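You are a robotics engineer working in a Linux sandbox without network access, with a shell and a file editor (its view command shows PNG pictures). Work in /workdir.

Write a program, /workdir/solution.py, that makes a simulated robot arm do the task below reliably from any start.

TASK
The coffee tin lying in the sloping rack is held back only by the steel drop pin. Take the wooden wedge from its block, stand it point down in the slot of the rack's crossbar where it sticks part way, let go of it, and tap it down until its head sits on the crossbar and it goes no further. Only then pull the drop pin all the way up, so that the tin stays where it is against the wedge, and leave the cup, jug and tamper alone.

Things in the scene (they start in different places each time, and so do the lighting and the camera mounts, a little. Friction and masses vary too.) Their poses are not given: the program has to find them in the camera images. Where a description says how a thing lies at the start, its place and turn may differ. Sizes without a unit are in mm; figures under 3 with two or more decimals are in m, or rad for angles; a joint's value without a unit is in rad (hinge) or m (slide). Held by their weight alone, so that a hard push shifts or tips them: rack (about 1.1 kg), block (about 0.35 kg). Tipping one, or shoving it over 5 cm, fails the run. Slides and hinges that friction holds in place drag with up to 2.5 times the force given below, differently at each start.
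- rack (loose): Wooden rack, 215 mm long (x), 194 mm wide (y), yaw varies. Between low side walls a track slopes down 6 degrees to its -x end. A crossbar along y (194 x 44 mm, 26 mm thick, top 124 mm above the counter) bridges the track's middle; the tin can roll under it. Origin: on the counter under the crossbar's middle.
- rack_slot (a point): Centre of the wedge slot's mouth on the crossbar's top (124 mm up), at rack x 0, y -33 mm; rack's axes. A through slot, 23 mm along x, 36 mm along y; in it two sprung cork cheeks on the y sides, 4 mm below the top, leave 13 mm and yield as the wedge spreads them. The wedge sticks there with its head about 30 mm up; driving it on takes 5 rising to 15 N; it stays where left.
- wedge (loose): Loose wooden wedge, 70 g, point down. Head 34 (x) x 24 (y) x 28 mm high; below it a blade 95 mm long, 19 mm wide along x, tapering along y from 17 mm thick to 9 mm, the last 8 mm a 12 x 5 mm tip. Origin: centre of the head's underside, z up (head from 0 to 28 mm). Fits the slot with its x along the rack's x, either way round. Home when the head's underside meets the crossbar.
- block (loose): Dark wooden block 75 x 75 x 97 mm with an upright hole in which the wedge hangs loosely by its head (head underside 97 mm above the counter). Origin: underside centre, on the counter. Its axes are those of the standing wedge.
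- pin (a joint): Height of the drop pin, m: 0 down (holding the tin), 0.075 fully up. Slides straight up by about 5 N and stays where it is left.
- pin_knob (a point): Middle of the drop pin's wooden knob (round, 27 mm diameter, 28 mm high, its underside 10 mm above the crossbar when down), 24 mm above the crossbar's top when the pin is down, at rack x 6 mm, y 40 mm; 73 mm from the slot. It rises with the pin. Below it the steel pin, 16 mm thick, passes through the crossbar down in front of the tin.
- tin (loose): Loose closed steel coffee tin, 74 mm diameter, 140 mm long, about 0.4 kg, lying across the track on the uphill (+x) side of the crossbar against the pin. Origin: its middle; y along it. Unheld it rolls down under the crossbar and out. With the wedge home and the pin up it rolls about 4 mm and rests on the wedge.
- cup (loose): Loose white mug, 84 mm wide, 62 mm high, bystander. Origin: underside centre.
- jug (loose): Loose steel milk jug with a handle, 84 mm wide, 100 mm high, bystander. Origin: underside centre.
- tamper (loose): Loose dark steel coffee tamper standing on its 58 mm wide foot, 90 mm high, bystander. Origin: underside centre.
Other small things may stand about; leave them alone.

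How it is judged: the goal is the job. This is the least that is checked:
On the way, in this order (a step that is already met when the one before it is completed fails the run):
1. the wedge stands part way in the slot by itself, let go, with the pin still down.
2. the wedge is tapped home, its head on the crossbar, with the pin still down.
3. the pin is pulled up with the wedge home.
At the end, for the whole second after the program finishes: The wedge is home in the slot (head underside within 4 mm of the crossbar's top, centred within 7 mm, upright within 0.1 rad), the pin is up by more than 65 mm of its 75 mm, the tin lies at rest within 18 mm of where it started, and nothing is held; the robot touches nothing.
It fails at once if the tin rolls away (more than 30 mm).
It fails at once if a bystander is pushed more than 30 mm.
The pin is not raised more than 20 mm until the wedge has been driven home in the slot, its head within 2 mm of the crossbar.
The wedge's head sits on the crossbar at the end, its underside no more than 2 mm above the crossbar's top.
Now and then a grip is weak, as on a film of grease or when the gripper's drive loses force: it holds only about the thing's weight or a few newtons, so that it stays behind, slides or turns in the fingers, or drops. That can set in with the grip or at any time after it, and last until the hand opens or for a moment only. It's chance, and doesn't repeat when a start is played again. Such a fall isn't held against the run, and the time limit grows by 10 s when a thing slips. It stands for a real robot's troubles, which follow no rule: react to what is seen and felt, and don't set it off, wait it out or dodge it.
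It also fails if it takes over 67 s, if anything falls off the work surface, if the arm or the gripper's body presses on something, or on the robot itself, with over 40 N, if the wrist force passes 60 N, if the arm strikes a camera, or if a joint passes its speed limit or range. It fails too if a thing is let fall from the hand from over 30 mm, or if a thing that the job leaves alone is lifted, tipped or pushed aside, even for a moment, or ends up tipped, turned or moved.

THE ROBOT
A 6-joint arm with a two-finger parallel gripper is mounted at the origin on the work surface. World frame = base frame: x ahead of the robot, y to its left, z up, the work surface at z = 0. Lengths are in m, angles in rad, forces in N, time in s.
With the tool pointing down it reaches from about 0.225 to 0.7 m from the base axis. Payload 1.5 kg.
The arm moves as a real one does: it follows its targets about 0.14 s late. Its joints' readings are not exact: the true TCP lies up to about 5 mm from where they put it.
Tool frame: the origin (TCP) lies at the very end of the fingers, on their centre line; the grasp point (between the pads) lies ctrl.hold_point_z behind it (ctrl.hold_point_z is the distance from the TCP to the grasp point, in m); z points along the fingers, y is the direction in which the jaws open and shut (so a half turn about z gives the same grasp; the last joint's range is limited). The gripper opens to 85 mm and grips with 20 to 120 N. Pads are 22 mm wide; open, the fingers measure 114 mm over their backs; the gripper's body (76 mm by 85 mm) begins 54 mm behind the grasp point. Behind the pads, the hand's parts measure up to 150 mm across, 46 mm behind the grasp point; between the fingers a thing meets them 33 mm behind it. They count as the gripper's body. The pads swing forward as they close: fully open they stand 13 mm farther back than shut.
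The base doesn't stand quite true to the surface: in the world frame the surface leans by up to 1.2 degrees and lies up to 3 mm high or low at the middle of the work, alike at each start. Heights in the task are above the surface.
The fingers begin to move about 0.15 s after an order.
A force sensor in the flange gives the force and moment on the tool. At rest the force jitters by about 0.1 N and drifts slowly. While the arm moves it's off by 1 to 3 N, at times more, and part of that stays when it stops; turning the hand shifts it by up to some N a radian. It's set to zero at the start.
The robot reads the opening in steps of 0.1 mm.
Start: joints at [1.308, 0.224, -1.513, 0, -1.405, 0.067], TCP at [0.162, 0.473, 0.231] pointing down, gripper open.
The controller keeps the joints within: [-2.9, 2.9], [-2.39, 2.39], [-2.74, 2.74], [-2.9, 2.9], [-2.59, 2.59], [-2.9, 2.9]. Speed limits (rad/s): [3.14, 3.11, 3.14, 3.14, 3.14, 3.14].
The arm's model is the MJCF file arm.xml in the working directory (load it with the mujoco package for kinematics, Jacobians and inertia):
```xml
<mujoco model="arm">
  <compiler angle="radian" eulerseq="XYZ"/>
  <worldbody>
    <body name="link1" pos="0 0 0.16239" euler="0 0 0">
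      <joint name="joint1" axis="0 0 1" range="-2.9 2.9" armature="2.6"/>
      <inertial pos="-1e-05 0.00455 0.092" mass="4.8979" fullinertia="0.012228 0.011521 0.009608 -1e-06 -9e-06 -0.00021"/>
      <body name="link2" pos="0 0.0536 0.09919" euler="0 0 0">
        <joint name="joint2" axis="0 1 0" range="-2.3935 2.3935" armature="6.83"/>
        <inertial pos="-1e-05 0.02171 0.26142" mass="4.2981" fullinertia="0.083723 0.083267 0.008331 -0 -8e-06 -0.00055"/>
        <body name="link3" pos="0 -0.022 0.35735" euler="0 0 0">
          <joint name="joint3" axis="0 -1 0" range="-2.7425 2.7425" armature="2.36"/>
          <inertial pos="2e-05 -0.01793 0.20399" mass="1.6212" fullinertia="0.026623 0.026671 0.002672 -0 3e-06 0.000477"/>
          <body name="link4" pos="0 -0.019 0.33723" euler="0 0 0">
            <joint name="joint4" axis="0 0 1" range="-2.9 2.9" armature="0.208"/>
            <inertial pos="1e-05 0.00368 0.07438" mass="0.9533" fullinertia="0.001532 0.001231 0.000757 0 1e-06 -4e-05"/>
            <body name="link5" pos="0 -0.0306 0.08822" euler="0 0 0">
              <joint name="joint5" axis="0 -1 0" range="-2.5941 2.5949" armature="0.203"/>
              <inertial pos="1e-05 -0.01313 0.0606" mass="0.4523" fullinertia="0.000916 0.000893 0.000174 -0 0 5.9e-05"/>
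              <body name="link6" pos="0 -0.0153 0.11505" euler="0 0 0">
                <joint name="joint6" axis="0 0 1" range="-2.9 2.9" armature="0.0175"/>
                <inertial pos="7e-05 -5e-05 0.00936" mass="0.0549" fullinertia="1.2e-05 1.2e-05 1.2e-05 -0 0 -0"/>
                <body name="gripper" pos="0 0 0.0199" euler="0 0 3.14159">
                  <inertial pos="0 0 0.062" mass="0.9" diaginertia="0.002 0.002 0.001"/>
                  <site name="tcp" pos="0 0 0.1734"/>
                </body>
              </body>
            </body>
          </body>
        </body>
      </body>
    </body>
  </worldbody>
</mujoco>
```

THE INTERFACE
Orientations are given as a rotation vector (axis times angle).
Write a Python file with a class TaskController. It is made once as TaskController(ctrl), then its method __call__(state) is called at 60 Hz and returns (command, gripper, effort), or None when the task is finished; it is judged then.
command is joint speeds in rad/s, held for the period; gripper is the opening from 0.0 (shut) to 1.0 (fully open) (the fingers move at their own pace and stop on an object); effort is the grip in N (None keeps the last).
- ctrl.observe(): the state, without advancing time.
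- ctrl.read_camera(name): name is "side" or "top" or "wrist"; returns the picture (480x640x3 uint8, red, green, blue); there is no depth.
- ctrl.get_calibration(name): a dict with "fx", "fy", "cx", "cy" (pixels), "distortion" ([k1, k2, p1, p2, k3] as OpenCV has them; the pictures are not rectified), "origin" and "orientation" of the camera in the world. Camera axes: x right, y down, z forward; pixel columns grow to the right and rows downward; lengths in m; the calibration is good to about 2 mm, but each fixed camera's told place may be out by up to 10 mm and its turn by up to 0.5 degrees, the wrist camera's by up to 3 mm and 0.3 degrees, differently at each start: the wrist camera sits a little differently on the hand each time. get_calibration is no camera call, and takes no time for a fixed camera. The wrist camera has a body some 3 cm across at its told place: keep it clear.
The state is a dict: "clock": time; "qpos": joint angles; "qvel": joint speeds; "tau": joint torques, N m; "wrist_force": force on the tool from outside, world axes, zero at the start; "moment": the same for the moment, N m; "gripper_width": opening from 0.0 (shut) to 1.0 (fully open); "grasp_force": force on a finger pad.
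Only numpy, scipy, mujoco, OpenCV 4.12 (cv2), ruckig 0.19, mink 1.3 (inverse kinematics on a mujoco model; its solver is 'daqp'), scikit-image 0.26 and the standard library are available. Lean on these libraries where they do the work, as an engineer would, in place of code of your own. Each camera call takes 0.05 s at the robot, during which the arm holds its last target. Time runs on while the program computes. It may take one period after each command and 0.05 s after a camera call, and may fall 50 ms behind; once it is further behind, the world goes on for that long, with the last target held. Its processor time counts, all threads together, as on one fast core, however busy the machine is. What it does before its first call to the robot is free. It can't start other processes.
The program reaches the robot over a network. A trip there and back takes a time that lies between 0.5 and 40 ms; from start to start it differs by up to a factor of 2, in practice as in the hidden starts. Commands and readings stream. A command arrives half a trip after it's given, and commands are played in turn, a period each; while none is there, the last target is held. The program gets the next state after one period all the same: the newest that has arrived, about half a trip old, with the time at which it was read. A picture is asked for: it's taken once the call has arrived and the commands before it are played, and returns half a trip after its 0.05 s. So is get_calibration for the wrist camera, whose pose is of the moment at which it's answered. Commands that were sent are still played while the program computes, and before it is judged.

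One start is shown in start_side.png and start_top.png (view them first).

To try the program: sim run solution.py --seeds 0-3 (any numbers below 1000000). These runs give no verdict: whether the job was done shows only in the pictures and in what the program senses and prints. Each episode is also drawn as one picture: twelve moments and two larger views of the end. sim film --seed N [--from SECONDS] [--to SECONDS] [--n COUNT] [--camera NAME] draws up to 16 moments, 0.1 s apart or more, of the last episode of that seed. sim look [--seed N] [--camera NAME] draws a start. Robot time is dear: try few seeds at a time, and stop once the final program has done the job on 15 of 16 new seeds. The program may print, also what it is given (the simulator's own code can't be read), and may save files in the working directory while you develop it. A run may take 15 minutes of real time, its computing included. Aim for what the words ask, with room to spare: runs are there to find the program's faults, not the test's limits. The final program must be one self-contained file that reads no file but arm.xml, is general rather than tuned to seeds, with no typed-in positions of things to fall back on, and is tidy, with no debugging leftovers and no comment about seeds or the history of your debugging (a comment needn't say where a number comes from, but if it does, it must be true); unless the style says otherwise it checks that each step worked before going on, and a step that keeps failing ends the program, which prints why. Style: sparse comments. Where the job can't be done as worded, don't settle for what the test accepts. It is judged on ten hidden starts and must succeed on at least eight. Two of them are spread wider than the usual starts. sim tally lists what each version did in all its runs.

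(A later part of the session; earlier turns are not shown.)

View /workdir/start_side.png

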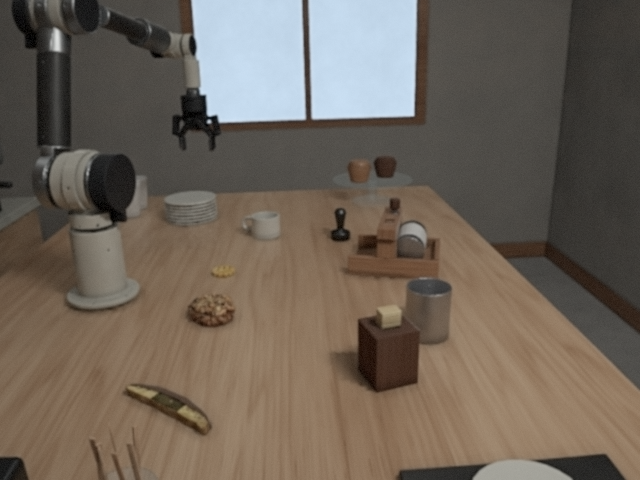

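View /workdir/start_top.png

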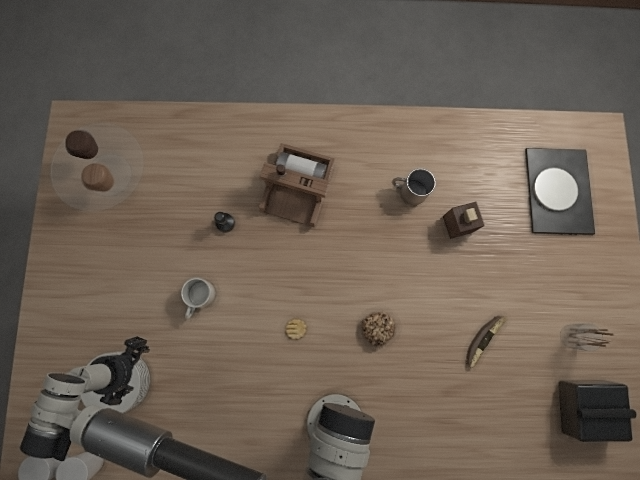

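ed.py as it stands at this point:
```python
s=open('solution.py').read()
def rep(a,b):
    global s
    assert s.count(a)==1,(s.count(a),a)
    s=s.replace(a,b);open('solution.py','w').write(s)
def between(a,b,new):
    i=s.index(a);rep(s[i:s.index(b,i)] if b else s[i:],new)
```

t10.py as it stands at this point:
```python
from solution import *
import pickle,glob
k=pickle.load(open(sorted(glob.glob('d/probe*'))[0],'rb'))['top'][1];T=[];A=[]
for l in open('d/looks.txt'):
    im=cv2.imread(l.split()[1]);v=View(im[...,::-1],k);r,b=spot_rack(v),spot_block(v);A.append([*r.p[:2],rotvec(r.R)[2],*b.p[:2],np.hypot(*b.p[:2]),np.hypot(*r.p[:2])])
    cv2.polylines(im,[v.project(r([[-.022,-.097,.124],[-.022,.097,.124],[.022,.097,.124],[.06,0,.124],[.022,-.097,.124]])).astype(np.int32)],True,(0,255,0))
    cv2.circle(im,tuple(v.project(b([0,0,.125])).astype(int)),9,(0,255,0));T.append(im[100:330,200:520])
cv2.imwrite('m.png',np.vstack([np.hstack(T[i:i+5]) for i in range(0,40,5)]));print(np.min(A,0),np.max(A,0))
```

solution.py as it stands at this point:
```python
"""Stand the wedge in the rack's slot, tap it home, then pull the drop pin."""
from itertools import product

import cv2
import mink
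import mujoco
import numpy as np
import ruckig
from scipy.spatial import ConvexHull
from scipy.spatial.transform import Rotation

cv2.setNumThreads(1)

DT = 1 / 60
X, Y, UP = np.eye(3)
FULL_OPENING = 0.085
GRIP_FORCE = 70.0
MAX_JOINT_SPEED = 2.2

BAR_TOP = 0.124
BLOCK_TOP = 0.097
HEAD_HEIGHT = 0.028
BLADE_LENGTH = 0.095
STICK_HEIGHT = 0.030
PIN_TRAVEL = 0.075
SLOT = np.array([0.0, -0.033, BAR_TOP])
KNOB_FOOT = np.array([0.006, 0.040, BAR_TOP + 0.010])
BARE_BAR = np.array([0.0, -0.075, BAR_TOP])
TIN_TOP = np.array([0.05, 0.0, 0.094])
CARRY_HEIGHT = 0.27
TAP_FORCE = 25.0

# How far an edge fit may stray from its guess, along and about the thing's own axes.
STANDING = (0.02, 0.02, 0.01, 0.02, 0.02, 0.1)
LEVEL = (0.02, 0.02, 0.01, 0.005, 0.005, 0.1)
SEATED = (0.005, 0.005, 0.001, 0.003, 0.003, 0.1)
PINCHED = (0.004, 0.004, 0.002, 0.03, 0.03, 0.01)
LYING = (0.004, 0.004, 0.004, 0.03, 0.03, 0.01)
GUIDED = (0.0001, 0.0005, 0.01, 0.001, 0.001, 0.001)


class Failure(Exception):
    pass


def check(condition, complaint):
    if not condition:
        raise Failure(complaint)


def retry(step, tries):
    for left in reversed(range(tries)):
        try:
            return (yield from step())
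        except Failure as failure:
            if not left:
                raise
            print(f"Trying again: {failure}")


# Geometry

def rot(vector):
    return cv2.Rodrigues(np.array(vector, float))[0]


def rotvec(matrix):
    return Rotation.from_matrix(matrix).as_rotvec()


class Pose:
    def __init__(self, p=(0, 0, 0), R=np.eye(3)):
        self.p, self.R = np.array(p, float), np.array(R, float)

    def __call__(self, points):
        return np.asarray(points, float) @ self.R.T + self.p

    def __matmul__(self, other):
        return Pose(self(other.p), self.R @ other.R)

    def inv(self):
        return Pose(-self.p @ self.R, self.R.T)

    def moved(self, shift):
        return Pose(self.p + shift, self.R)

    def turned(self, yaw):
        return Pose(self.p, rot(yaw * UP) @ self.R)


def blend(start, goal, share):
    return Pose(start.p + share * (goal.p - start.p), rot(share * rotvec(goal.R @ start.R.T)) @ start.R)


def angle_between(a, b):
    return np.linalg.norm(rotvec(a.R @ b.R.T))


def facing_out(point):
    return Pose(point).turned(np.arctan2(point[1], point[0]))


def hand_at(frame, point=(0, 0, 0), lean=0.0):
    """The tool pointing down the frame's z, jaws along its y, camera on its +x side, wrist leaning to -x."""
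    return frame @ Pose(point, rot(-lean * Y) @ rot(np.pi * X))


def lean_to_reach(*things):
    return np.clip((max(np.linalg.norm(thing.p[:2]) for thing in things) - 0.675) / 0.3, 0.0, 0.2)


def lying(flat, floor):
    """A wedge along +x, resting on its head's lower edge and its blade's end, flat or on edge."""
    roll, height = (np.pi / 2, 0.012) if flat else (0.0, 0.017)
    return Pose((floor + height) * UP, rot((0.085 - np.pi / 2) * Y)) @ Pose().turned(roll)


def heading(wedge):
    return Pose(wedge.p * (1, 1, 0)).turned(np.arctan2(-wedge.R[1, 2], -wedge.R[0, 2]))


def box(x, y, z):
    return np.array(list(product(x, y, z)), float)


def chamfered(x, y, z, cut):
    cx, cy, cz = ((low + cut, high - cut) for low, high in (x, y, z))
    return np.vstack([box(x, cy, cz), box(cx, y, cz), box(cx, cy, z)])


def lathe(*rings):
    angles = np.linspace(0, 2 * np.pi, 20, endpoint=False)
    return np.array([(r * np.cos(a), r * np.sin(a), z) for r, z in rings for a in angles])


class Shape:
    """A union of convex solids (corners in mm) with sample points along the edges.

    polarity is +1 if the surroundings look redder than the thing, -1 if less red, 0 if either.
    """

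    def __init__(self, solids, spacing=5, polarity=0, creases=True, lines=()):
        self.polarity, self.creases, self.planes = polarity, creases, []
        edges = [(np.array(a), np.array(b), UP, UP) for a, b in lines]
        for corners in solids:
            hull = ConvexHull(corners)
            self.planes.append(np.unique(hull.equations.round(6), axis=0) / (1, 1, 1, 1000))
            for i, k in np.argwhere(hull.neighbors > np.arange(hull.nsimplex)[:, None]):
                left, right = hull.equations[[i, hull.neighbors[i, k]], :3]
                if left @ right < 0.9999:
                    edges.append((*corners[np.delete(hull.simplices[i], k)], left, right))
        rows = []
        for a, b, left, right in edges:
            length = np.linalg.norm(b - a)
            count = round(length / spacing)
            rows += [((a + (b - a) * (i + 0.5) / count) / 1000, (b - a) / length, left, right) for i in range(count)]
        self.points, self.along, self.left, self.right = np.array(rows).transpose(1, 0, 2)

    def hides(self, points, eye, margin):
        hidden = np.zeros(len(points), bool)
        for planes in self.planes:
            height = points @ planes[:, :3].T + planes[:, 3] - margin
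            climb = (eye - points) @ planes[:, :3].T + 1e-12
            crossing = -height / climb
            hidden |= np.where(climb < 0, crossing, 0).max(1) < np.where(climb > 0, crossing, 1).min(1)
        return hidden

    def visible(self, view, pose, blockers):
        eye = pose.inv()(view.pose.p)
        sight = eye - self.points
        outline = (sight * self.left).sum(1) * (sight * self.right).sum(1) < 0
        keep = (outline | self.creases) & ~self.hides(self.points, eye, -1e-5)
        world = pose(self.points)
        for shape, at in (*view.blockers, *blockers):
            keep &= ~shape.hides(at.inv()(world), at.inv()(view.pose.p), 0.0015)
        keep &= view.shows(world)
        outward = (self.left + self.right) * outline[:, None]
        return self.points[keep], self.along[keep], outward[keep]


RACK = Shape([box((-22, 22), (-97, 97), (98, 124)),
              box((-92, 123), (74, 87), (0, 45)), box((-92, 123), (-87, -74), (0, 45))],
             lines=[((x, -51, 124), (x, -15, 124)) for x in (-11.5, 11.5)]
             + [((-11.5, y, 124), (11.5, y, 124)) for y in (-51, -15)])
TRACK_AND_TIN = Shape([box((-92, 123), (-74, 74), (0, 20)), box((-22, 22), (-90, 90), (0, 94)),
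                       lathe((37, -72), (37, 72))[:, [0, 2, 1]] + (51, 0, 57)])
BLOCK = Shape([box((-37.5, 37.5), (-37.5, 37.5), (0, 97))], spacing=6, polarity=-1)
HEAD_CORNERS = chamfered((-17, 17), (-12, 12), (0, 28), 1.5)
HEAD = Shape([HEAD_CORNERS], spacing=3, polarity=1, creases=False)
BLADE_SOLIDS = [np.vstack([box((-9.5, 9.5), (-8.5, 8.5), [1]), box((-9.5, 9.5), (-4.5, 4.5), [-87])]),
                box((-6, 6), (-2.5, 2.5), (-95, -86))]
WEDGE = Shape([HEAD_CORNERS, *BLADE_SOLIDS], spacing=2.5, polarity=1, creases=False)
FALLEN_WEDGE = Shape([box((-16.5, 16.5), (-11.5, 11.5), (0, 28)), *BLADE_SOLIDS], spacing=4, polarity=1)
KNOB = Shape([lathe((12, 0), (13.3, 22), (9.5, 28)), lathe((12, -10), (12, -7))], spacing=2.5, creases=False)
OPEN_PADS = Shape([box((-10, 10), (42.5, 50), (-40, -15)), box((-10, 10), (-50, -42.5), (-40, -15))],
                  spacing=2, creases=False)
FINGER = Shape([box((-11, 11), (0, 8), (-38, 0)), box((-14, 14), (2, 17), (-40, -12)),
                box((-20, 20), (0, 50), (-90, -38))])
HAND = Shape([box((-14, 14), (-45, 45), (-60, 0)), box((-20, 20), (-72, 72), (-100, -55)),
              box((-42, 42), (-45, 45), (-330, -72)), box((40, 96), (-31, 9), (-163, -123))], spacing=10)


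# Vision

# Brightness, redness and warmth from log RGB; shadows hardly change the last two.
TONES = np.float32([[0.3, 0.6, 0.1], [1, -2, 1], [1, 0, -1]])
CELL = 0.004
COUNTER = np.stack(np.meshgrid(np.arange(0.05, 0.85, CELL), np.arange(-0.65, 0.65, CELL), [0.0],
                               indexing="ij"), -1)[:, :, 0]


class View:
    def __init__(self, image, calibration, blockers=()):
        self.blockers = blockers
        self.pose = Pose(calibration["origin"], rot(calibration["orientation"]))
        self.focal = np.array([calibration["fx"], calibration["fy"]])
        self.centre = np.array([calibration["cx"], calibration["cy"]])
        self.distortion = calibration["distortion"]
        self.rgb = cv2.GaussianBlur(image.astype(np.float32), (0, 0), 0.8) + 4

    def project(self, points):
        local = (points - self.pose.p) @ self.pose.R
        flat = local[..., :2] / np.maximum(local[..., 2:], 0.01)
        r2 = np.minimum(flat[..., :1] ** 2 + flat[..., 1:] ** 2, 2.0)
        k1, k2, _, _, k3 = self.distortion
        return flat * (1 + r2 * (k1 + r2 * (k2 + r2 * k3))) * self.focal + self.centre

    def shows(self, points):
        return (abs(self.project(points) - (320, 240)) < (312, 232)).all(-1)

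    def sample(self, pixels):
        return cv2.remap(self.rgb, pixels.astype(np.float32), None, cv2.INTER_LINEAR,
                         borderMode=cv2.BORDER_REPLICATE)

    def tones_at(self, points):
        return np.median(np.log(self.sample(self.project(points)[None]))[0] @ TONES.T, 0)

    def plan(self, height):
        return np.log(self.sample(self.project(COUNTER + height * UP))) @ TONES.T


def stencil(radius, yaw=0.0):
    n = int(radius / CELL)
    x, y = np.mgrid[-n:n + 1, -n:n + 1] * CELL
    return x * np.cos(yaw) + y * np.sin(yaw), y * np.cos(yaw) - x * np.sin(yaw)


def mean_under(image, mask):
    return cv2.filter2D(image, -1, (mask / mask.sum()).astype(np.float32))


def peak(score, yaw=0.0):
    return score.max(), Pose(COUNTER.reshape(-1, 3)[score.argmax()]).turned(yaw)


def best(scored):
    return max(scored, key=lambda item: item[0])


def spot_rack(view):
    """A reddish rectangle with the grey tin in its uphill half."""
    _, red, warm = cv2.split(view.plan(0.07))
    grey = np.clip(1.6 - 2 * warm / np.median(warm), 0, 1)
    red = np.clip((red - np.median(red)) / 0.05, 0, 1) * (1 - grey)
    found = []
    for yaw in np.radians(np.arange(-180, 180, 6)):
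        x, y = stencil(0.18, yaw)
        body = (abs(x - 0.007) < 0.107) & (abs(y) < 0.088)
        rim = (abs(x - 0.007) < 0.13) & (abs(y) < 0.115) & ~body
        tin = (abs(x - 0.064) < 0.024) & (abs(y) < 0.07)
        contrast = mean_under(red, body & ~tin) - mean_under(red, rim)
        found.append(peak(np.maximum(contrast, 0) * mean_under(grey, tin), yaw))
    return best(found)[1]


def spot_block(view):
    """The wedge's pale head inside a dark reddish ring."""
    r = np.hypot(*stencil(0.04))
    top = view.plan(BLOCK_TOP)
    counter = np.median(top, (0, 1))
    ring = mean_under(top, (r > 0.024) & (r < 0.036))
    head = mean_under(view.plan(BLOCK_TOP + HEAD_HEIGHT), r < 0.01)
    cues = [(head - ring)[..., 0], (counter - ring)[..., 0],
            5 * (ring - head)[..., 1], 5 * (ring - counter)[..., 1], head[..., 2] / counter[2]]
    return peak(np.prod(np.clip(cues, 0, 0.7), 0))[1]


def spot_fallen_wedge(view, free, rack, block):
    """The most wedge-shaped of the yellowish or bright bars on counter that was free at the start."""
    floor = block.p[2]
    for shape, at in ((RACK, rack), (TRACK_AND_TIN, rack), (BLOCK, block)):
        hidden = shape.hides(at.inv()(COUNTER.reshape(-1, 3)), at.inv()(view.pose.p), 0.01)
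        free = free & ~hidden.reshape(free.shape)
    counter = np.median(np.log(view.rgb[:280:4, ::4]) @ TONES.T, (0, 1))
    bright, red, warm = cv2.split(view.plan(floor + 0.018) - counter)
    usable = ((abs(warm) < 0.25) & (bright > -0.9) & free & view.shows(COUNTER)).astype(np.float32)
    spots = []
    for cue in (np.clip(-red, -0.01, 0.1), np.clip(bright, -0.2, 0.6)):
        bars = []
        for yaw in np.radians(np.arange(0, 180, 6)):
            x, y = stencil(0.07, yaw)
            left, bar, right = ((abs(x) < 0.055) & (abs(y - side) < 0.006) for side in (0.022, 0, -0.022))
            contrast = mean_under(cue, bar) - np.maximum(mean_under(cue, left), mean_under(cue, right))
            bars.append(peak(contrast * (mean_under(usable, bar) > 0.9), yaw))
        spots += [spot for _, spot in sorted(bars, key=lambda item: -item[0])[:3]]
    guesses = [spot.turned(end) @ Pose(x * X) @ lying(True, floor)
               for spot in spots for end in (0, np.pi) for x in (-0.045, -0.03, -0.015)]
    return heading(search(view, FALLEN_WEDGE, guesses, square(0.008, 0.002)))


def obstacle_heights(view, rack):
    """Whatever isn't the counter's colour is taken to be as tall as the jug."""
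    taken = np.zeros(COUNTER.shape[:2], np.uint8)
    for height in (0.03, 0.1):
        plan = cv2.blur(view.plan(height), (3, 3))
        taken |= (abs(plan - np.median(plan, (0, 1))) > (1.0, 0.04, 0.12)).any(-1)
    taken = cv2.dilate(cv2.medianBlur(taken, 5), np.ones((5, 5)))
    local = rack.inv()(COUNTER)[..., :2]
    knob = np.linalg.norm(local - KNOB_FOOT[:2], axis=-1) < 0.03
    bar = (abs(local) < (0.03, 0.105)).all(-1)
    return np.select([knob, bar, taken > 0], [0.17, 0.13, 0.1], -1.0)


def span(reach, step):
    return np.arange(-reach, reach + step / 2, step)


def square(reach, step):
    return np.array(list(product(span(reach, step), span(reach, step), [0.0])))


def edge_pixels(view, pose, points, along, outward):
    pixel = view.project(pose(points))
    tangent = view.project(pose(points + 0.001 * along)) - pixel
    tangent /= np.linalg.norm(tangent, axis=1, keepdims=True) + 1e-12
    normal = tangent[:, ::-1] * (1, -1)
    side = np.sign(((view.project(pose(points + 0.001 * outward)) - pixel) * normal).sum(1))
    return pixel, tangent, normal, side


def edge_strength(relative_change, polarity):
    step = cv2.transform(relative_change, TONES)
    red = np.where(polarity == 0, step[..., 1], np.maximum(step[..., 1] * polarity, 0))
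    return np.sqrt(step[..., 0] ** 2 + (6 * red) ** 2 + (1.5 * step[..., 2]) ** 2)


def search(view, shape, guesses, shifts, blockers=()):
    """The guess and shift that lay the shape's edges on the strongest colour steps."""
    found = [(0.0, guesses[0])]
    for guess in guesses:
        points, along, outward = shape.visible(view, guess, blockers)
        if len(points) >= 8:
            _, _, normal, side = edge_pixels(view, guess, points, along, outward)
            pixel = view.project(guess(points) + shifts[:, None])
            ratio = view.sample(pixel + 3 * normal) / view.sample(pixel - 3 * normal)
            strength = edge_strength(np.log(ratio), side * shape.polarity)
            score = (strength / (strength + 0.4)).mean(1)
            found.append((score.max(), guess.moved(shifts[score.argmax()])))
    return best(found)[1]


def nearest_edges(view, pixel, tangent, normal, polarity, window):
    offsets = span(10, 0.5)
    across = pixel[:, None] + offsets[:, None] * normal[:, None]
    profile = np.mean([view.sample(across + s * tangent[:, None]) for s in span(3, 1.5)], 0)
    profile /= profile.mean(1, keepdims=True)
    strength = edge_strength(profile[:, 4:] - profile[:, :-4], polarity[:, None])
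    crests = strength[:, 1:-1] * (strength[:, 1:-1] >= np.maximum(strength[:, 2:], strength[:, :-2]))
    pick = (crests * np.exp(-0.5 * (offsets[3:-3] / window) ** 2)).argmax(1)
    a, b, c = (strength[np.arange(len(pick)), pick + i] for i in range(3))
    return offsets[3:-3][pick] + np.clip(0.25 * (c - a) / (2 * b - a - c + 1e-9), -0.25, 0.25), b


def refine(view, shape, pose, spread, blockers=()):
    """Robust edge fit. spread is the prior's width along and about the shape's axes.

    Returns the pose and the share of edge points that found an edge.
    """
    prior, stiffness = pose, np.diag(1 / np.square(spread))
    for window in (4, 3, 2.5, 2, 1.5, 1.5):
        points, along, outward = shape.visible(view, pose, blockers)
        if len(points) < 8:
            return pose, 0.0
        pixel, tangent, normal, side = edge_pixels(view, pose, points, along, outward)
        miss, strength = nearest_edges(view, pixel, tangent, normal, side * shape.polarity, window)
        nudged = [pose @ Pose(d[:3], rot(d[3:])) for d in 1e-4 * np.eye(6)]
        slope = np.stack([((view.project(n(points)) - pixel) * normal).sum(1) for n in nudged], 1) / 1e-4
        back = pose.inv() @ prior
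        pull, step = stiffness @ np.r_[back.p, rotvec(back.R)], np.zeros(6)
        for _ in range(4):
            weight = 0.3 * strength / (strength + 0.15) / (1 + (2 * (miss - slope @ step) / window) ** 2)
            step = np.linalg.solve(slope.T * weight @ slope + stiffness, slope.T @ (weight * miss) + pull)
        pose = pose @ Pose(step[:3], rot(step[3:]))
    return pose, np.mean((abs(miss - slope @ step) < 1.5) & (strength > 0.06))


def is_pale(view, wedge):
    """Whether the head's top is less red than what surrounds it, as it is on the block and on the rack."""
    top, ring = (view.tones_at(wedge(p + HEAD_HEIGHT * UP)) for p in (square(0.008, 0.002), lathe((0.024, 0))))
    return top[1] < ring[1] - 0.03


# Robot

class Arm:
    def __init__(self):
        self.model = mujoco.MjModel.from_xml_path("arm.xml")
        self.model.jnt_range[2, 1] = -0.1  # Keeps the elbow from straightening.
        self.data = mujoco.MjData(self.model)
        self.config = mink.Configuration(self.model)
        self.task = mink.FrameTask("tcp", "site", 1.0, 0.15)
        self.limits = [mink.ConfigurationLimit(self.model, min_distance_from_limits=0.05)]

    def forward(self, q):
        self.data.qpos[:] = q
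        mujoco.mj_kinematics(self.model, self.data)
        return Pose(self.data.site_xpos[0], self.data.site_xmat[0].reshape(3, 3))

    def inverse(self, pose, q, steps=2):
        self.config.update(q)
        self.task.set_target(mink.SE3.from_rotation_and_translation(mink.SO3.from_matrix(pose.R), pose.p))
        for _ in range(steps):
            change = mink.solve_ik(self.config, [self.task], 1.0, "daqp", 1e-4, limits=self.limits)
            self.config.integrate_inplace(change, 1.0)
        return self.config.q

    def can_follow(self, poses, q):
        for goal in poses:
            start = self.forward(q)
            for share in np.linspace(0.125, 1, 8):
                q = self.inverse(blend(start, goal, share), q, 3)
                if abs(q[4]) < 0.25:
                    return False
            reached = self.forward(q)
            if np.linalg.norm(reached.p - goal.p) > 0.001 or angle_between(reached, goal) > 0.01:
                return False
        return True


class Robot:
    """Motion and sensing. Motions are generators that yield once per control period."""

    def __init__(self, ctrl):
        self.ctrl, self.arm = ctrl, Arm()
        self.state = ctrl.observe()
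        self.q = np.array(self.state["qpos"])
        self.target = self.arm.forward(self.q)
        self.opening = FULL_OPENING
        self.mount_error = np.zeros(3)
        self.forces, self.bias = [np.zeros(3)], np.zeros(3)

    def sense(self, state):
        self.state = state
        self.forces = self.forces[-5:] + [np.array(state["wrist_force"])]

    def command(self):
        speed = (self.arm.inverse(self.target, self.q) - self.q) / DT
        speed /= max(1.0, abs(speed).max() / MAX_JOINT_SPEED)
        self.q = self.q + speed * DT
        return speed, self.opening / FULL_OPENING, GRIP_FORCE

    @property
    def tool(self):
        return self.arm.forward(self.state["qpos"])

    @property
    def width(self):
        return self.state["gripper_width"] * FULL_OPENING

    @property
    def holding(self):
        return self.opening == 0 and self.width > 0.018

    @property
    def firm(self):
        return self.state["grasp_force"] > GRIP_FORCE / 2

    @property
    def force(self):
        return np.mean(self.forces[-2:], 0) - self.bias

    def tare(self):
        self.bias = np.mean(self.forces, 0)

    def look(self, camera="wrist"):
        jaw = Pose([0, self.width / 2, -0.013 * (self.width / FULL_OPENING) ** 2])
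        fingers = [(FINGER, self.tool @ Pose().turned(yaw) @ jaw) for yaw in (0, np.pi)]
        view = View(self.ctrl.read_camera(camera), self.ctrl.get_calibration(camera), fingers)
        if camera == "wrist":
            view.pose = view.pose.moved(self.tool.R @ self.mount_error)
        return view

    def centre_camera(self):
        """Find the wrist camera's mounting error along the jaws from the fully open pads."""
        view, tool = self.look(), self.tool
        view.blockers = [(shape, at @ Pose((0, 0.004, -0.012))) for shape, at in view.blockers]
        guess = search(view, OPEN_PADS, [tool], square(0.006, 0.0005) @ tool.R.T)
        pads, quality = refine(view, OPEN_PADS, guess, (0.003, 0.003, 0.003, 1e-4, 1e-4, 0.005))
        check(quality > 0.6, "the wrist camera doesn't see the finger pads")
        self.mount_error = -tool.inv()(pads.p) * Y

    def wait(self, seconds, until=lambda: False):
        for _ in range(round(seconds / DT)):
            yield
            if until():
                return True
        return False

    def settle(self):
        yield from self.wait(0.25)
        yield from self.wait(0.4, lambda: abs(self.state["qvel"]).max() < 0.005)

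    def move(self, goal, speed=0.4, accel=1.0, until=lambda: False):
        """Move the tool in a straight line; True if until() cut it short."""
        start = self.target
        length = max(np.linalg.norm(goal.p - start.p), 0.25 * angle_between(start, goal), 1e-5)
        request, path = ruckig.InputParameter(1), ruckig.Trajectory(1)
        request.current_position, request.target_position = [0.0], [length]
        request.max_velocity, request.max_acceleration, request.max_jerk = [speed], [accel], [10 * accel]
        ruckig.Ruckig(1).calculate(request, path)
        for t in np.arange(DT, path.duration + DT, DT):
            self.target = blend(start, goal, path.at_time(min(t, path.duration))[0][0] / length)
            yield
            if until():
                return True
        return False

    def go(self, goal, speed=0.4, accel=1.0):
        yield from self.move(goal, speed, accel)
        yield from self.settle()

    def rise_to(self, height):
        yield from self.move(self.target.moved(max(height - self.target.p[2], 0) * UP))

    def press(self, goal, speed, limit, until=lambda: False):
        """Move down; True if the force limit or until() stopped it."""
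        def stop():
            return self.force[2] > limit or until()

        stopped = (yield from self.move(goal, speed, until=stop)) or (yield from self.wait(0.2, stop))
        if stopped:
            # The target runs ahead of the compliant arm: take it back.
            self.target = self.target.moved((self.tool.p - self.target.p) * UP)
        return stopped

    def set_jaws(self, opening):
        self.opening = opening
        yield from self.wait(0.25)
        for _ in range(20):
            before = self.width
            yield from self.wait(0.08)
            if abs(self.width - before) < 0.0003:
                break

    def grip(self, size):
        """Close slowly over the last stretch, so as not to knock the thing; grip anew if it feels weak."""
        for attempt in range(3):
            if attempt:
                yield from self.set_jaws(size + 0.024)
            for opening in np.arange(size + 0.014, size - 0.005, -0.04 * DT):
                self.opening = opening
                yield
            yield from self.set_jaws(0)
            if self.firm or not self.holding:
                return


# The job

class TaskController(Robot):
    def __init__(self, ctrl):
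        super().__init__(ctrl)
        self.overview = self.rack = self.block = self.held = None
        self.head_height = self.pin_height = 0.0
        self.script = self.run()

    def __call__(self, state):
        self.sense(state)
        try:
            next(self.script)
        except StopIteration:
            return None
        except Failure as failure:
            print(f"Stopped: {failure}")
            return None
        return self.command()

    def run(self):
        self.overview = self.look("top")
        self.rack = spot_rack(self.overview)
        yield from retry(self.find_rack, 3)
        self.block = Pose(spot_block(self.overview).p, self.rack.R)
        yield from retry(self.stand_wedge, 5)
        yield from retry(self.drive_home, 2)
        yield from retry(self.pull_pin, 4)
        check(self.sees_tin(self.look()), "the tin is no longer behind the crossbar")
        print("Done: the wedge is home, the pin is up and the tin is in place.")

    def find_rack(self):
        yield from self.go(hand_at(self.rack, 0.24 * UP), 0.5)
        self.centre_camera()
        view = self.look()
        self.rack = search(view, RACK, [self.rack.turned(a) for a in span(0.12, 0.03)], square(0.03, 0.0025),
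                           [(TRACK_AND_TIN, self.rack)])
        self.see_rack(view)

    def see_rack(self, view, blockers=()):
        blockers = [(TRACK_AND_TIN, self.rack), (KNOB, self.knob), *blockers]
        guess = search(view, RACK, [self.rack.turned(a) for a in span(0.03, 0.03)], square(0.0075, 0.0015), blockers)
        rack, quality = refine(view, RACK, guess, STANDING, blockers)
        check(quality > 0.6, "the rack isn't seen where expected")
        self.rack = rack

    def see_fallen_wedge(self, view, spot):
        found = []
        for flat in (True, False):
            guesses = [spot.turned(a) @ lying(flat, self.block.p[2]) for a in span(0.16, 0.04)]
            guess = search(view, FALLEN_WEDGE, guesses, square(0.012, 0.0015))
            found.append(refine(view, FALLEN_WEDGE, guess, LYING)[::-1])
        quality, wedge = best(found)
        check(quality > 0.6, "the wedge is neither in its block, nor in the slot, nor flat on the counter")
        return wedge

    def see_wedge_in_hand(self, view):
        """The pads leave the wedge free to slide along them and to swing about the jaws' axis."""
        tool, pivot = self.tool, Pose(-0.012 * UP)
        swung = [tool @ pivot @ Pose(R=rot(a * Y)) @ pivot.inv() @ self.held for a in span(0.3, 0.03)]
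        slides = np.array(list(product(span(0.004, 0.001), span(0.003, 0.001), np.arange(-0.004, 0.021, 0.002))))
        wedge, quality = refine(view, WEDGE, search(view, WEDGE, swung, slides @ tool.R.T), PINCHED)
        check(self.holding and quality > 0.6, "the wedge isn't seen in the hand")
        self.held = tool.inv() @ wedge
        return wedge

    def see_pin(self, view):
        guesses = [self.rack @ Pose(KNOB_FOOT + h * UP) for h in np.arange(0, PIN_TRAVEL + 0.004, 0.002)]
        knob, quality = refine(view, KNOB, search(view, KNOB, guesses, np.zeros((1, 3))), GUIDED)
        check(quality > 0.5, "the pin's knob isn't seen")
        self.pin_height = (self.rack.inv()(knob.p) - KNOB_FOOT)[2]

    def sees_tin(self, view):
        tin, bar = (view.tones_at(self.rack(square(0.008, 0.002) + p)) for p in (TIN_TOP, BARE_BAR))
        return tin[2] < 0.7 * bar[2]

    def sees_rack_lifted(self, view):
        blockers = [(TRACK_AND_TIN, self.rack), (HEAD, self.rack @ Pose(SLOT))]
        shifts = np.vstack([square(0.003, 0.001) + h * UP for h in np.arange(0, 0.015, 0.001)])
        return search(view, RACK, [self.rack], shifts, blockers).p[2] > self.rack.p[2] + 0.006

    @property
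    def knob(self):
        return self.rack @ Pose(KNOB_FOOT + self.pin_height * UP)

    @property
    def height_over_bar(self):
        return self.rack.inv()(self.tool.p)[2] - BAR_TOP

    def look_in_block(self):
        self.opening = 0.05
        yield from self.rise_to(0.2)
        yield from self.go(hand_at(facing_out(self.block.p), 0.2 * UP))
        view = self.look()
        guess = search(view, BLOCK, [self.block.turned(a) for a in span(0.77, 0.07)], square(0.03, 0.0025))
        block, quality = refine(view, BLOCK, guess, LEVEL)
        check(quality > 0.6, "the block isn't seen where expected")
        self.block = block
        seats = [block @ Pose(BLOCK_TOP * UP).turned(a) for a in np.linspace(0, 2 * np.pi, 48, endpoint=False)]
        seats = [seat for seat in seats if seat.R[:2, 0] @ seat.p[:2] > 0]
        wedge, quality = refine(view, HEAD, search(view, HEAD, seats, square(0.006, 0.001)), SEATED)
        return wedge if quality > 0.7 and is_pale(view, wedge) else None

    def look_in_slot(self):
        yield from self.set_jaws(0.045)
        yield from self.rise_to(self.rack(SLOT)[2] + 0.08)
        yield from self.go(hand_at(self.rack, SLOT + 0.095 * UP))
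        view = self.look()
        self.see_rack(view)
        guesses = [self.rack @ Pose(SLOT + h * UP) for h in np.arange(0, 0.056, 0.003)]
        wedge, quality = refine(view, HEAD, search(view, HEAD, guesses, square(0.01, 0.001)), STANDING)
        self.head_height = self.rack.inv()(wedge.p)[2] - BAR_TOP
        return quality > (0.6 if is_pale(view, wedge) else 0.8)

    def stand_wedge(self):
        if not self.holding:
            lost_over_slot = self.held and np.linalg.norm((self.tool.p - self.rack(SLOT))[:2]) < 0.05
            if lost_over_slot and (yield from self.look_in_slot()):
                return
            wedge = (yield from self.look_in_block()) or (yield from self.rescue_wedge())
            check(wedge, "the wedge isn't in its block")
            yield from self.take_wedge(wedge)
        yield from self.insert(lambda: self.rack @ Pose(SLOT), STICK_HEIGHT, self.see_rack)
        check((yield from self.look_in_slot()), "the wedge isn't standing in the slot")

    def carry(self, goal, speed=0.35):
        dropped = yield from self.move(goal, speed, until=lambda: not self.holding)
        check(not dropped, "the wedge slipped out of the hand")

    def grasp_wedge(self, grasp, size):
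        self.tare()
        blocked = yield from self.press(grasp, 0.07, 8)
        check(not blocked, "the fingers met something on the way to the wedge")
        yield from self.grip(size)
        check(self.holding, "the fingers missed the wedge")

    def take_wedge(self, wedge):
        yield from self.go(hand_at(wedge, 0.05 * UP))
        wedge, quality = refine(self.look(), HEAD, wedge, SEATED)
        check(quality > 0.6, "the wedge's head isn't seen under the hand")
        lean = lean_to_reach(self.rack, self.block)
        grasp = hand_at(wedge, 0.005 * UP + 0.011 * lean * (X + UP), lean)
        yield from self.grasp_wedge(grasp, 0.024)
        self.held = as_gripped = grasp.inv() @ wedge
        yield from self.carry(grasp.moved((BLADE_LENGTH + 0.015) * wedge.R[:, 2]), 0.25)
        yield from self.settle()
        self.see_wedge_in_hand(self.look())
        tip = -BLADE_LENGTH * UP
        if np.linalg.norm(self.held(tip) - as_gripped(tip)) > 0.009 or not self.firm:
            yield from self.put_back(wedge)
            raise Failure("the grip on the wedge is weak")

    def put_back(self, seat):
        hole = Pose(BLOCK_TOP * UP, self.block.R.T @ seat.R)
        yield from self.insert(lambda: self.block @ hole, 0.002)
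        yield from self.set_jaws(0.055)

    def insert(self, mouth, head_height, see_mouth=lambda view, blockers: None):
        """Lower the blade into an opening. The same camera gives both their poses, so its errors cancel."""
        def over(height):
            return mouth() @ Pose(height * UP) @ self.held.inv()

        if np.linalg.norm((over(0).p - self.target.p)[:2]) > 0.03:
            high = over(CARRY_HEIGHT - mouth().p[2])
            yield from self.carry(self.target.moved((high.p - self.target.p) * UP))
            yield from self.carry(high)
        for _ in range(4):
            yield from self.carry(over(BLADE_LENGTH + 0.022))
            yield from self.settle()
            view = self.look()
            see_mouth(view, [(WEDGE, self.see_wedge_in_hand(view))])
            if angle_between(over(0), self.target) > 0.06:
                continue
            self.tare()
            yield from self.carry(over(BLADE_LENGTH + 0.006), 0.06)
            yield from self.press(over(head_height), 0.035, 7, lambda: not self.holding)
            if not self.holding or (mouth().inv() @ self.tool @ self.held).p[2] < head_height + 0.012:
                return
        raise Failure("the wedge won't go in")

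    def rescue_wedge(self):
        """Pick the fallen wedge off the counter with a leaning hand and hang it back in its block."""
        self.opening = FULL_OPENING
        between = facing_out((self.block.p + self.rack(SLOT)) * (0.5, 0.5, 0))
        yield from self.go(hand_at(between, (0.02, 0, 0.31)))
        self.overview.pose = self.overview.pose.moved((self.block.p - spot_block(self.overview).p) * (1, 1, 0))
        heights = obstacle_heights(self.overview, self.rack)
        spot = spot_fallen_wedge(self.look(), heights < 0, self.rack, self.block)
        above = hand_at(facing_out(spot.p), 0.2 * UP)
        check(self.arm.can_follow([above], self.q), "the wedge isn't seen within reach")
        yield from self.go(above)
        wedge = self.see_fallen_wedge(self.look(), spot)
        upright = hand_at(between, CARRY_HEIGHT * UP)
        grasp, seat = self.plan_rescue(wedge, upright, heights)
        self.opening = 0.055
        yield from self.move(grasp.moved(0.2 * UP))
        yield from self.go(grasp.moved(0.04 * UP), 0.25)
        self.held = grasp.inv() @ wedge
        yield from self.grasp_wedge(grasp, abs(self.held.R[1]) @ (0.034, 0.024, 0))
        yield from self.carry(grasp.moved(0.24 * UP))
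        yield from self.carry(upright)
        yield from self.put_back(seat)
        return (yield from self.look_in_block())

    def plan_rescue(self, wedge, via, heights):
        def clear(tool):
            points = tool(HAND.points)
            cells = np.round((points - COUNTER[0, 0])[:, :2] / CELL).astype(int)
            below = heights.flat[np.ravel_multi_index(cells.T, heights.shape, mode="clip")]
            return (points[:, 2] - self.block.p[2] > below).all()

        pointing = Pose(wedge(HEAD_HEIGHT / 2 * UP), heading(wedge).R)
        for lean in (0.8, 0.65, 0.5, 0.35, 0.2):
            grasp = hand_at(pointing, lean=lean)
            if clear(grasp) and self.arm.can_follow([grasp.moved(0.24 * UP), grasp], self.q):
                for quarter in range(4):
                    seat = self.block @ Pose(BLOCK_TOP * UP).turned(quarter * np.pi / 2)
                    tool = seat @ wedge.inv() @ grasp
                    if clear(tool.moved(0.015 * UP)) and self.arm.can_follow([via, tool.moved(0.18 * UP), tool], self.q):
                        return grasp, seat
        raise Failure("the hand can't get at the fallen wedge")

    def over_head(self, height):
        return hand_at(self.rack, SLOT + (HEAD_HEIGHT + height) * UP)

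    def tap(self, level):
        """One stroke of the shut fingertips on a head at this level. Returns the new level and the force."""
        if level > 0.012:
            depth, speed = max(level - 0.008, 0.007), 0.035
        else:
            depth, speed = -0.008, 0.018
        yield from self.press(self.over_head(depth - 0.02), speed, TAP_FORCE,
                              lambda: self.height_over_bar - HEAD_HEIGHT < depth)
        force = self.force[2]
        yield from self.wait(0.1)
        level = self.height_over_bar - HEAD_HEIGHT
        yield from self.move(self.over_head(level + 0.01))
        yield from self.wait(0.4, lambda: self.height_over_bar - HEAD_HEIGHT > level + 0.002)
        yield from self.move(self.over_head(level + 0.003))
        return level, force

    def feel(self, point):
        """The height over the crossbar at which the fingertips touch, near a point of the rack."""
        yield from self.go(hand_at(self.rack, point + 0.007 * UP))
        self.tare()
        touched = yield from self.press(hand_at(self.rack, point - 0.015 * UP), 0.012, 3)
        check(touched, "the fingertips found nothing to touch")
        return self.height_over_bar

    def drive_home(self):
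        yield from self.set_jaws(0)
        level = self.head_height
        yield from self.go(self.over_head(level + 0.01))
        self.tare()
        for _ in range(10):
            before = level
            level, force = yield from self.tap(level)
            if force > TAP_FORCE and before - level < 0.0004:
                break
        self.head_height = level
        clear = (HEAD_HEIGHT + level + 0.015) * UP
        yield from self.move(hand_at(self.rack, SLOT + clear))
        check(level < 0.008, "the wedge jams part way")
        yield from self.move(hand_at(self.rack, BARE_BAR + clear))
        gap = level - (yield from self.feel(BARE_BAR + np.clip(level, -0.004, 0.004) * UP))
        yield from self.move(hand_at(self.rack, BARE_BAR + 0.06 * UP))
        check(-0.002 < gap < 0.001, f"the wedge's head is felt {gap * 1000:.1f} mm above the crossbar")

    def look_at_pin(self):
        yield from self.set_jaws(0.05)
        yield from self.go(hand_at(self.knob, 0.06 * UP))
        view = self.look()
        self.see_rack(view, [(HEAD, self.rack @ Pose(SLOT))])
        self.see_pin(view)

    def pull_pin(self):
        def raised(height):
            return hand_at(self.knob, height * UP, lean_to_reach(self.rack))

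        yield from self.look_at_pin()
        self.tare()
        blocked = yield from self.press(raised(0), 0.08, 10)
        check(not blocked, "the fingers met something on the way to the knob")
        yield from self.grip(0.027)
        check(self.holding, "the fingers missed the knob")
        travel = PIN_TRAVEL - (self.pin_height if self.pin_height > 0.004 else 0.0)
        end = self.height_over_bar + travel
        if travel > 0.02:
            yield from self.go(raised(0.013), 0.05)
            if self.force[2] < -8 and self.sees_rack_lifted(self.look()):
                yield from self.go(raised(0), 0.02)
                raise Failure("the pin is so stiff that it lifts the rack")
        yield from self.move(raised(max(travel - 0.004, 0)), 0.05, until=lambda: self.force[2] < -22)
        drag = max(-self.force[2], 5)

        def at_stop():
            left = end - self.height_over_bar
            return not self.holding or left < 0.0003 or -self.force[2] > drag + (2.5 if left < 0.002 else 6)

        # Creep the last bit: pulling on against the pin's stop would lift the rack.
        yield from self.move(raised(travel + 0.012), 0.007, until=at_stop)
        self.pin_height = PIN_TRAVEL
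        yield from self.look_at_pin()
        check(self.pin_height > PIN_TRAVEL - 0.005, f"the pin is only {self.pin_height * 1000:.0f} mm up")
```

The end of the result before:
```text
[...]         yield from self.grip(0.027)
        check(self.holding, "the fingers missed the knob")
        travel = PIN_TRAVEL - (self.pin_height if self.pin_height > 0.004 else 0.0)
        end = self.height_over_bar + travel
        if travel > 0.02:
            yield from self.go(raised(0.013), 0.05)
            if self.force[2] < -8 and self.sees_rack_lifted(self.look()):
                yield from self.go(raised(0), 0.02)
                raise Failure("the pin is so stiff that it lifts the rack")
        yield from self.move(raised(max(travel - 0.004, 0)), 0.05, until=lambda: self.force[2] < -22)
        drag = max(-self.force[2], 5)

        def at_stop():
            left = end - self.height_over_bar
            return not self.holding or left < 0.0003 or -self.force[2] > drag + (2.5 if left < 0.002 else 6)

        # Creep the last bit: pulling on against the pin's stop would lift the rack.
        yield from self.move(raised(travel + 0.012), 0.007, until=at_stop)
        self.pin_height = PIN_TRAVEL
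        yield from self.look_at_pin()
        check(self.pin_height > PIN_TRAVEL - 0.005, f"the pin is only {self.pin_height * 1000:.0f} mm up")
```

```bash
cd /workdir; python - <<'E'
from ed import rep,between
rep("    return top[1] < ring[1] - 0.03","    brighter, redder, _ = top - ring\n    return brighter / 0.3 - redder / 0.04 > 1")
rep("is less red than what surrounds it, as it is on the block and on the rack.","is brighter or less red than the wood around it.")
rep('''                    if clear(tool.moved(0.015 * UP)) and self.arm.can_follow([via, tool.moved(0.18 * UP), tool], self.q):''','''                    path = [via, tool.moved(0.18 * UP), tool]
                    if clear(tool.moved(0.015 * UP)) and self.arm.can_follow(path, self.q):''')
E
cat > t12.py <<'E'
from solution import *
import pickle,glob,solution,collections
k=pickle.load(open(sorted(glob.glob('d/probe*'))[0],'rb'))['top'][1];M=[]
def pk(s,yaw=0):
    r=peak(s,yaw);far=np.linalg.norm(COUNTER-r[1].p,axis=-1)>.05;M.append((round(float(r[0]/(s*far).max()),1),n,peak(s*far)[1].p.round(2).tolist()));return r
solution.peak=pk
for n,l in enumerate(open('d/looks.txt'),100): spot_block(View(cv2.imread(l.split()[1])[...,::-1],k))
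print(sorted(M)[:6])
Q=collections.defaultdict(list)
for fn in sorted(glob.glob('d/run_*.pk')):
    D=pickle.load(open(fn,'rb'));o=[]
    for f in D['fits']:
        Q[f[1]].append(f[4]);v=View(*D['pics'][f[0]][1:3]);w=Pose(f[2],f[3])
        if f[1]=='HEAD':
            a,b=(v.tones_at(w(p+HEAD_HEIGHT*UP)) for p in (square(.008,.002),lathe((.024,0))));d=a-b;o.append(f'{d[0]/.3-d[1]/.04:.1f}/{f[4]:.2f}')
        if f[1]=='RACK': tin,bar=(v.tones_at(w(square(.008,.002)+p))[2] for p in (TIN_TOP,BARE_BAR))
    print(fn,*o,'tin',round(tin/bar,2))
print({k:round(min(v),2) for k,v in Q.items()})
E
python t12.py; awk 'length>120' solution.py; python -m pyflakes solution.py 2>&1 | head
```

```text
[(1.2, 138, [0.13, 0.65, 0.0]), (1.5, 116, [0.11, 0.65, 0.0]), (2.0, 110, [0.49, -0.05, 0.0]), (3.0, 102, [0.13, 0.65, 0.0]), (4.0, 136, [0.14, 0.65, 0.0]), (4.4, 128, [0.15, 0.65, 0.0])]
d/run_0.pk 7.6/0.96 4.1/0.98 tin 0.14
d/run_1.pk 6.7/1.00 6.9/0.98 5.5/1.00 tin 0.14
d/run_110.pk 7.2/1.00 6.4/1.00 3.2/1.00 tin 0.14
d/run_116.pk 7.4/1.00 7.3/1.00 3.3/0.98 tin 0.17
d/run_122.pk 6.0/1.00 4.0/1.00 2.5/0.96 tin 0.1
d/run_137.pk 7.3/0.98 6.8/1.00 3.4/1.00 tin 0.13
d/run_2.pk 8.6/0.94 8.1/1.00 2.9/0.98 tin 0.11
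d/run_5.pk 7.4/1.00 6.8/1.00 -4.1/0.63 6.7/0.98 tin 0.21
d/run_6.pk 4.9/1.00 4.1/1.00 1.2/0.87 tin 0.24
d/run_7.pk 7.7/1.00 7.0/1.00 3.2/0.98 tin 0.1
d/run_8.pk 8.7/1.00 7.5/0.98 8.6/1.00 7.7/1.00 3.8/1.00 tin 0.26
{'RACK': np.float64(0.83), 'BLOCK': np.float64(0.92), 'HEAD': np.float64(0.63), 'WEDGE': np.float64(0.5), 'OPEN_PADS': np.float64(0.85), 'KNOB': np.float64(0.76), 'FALLEN_WEDGE': np.float64(0.63)}
```

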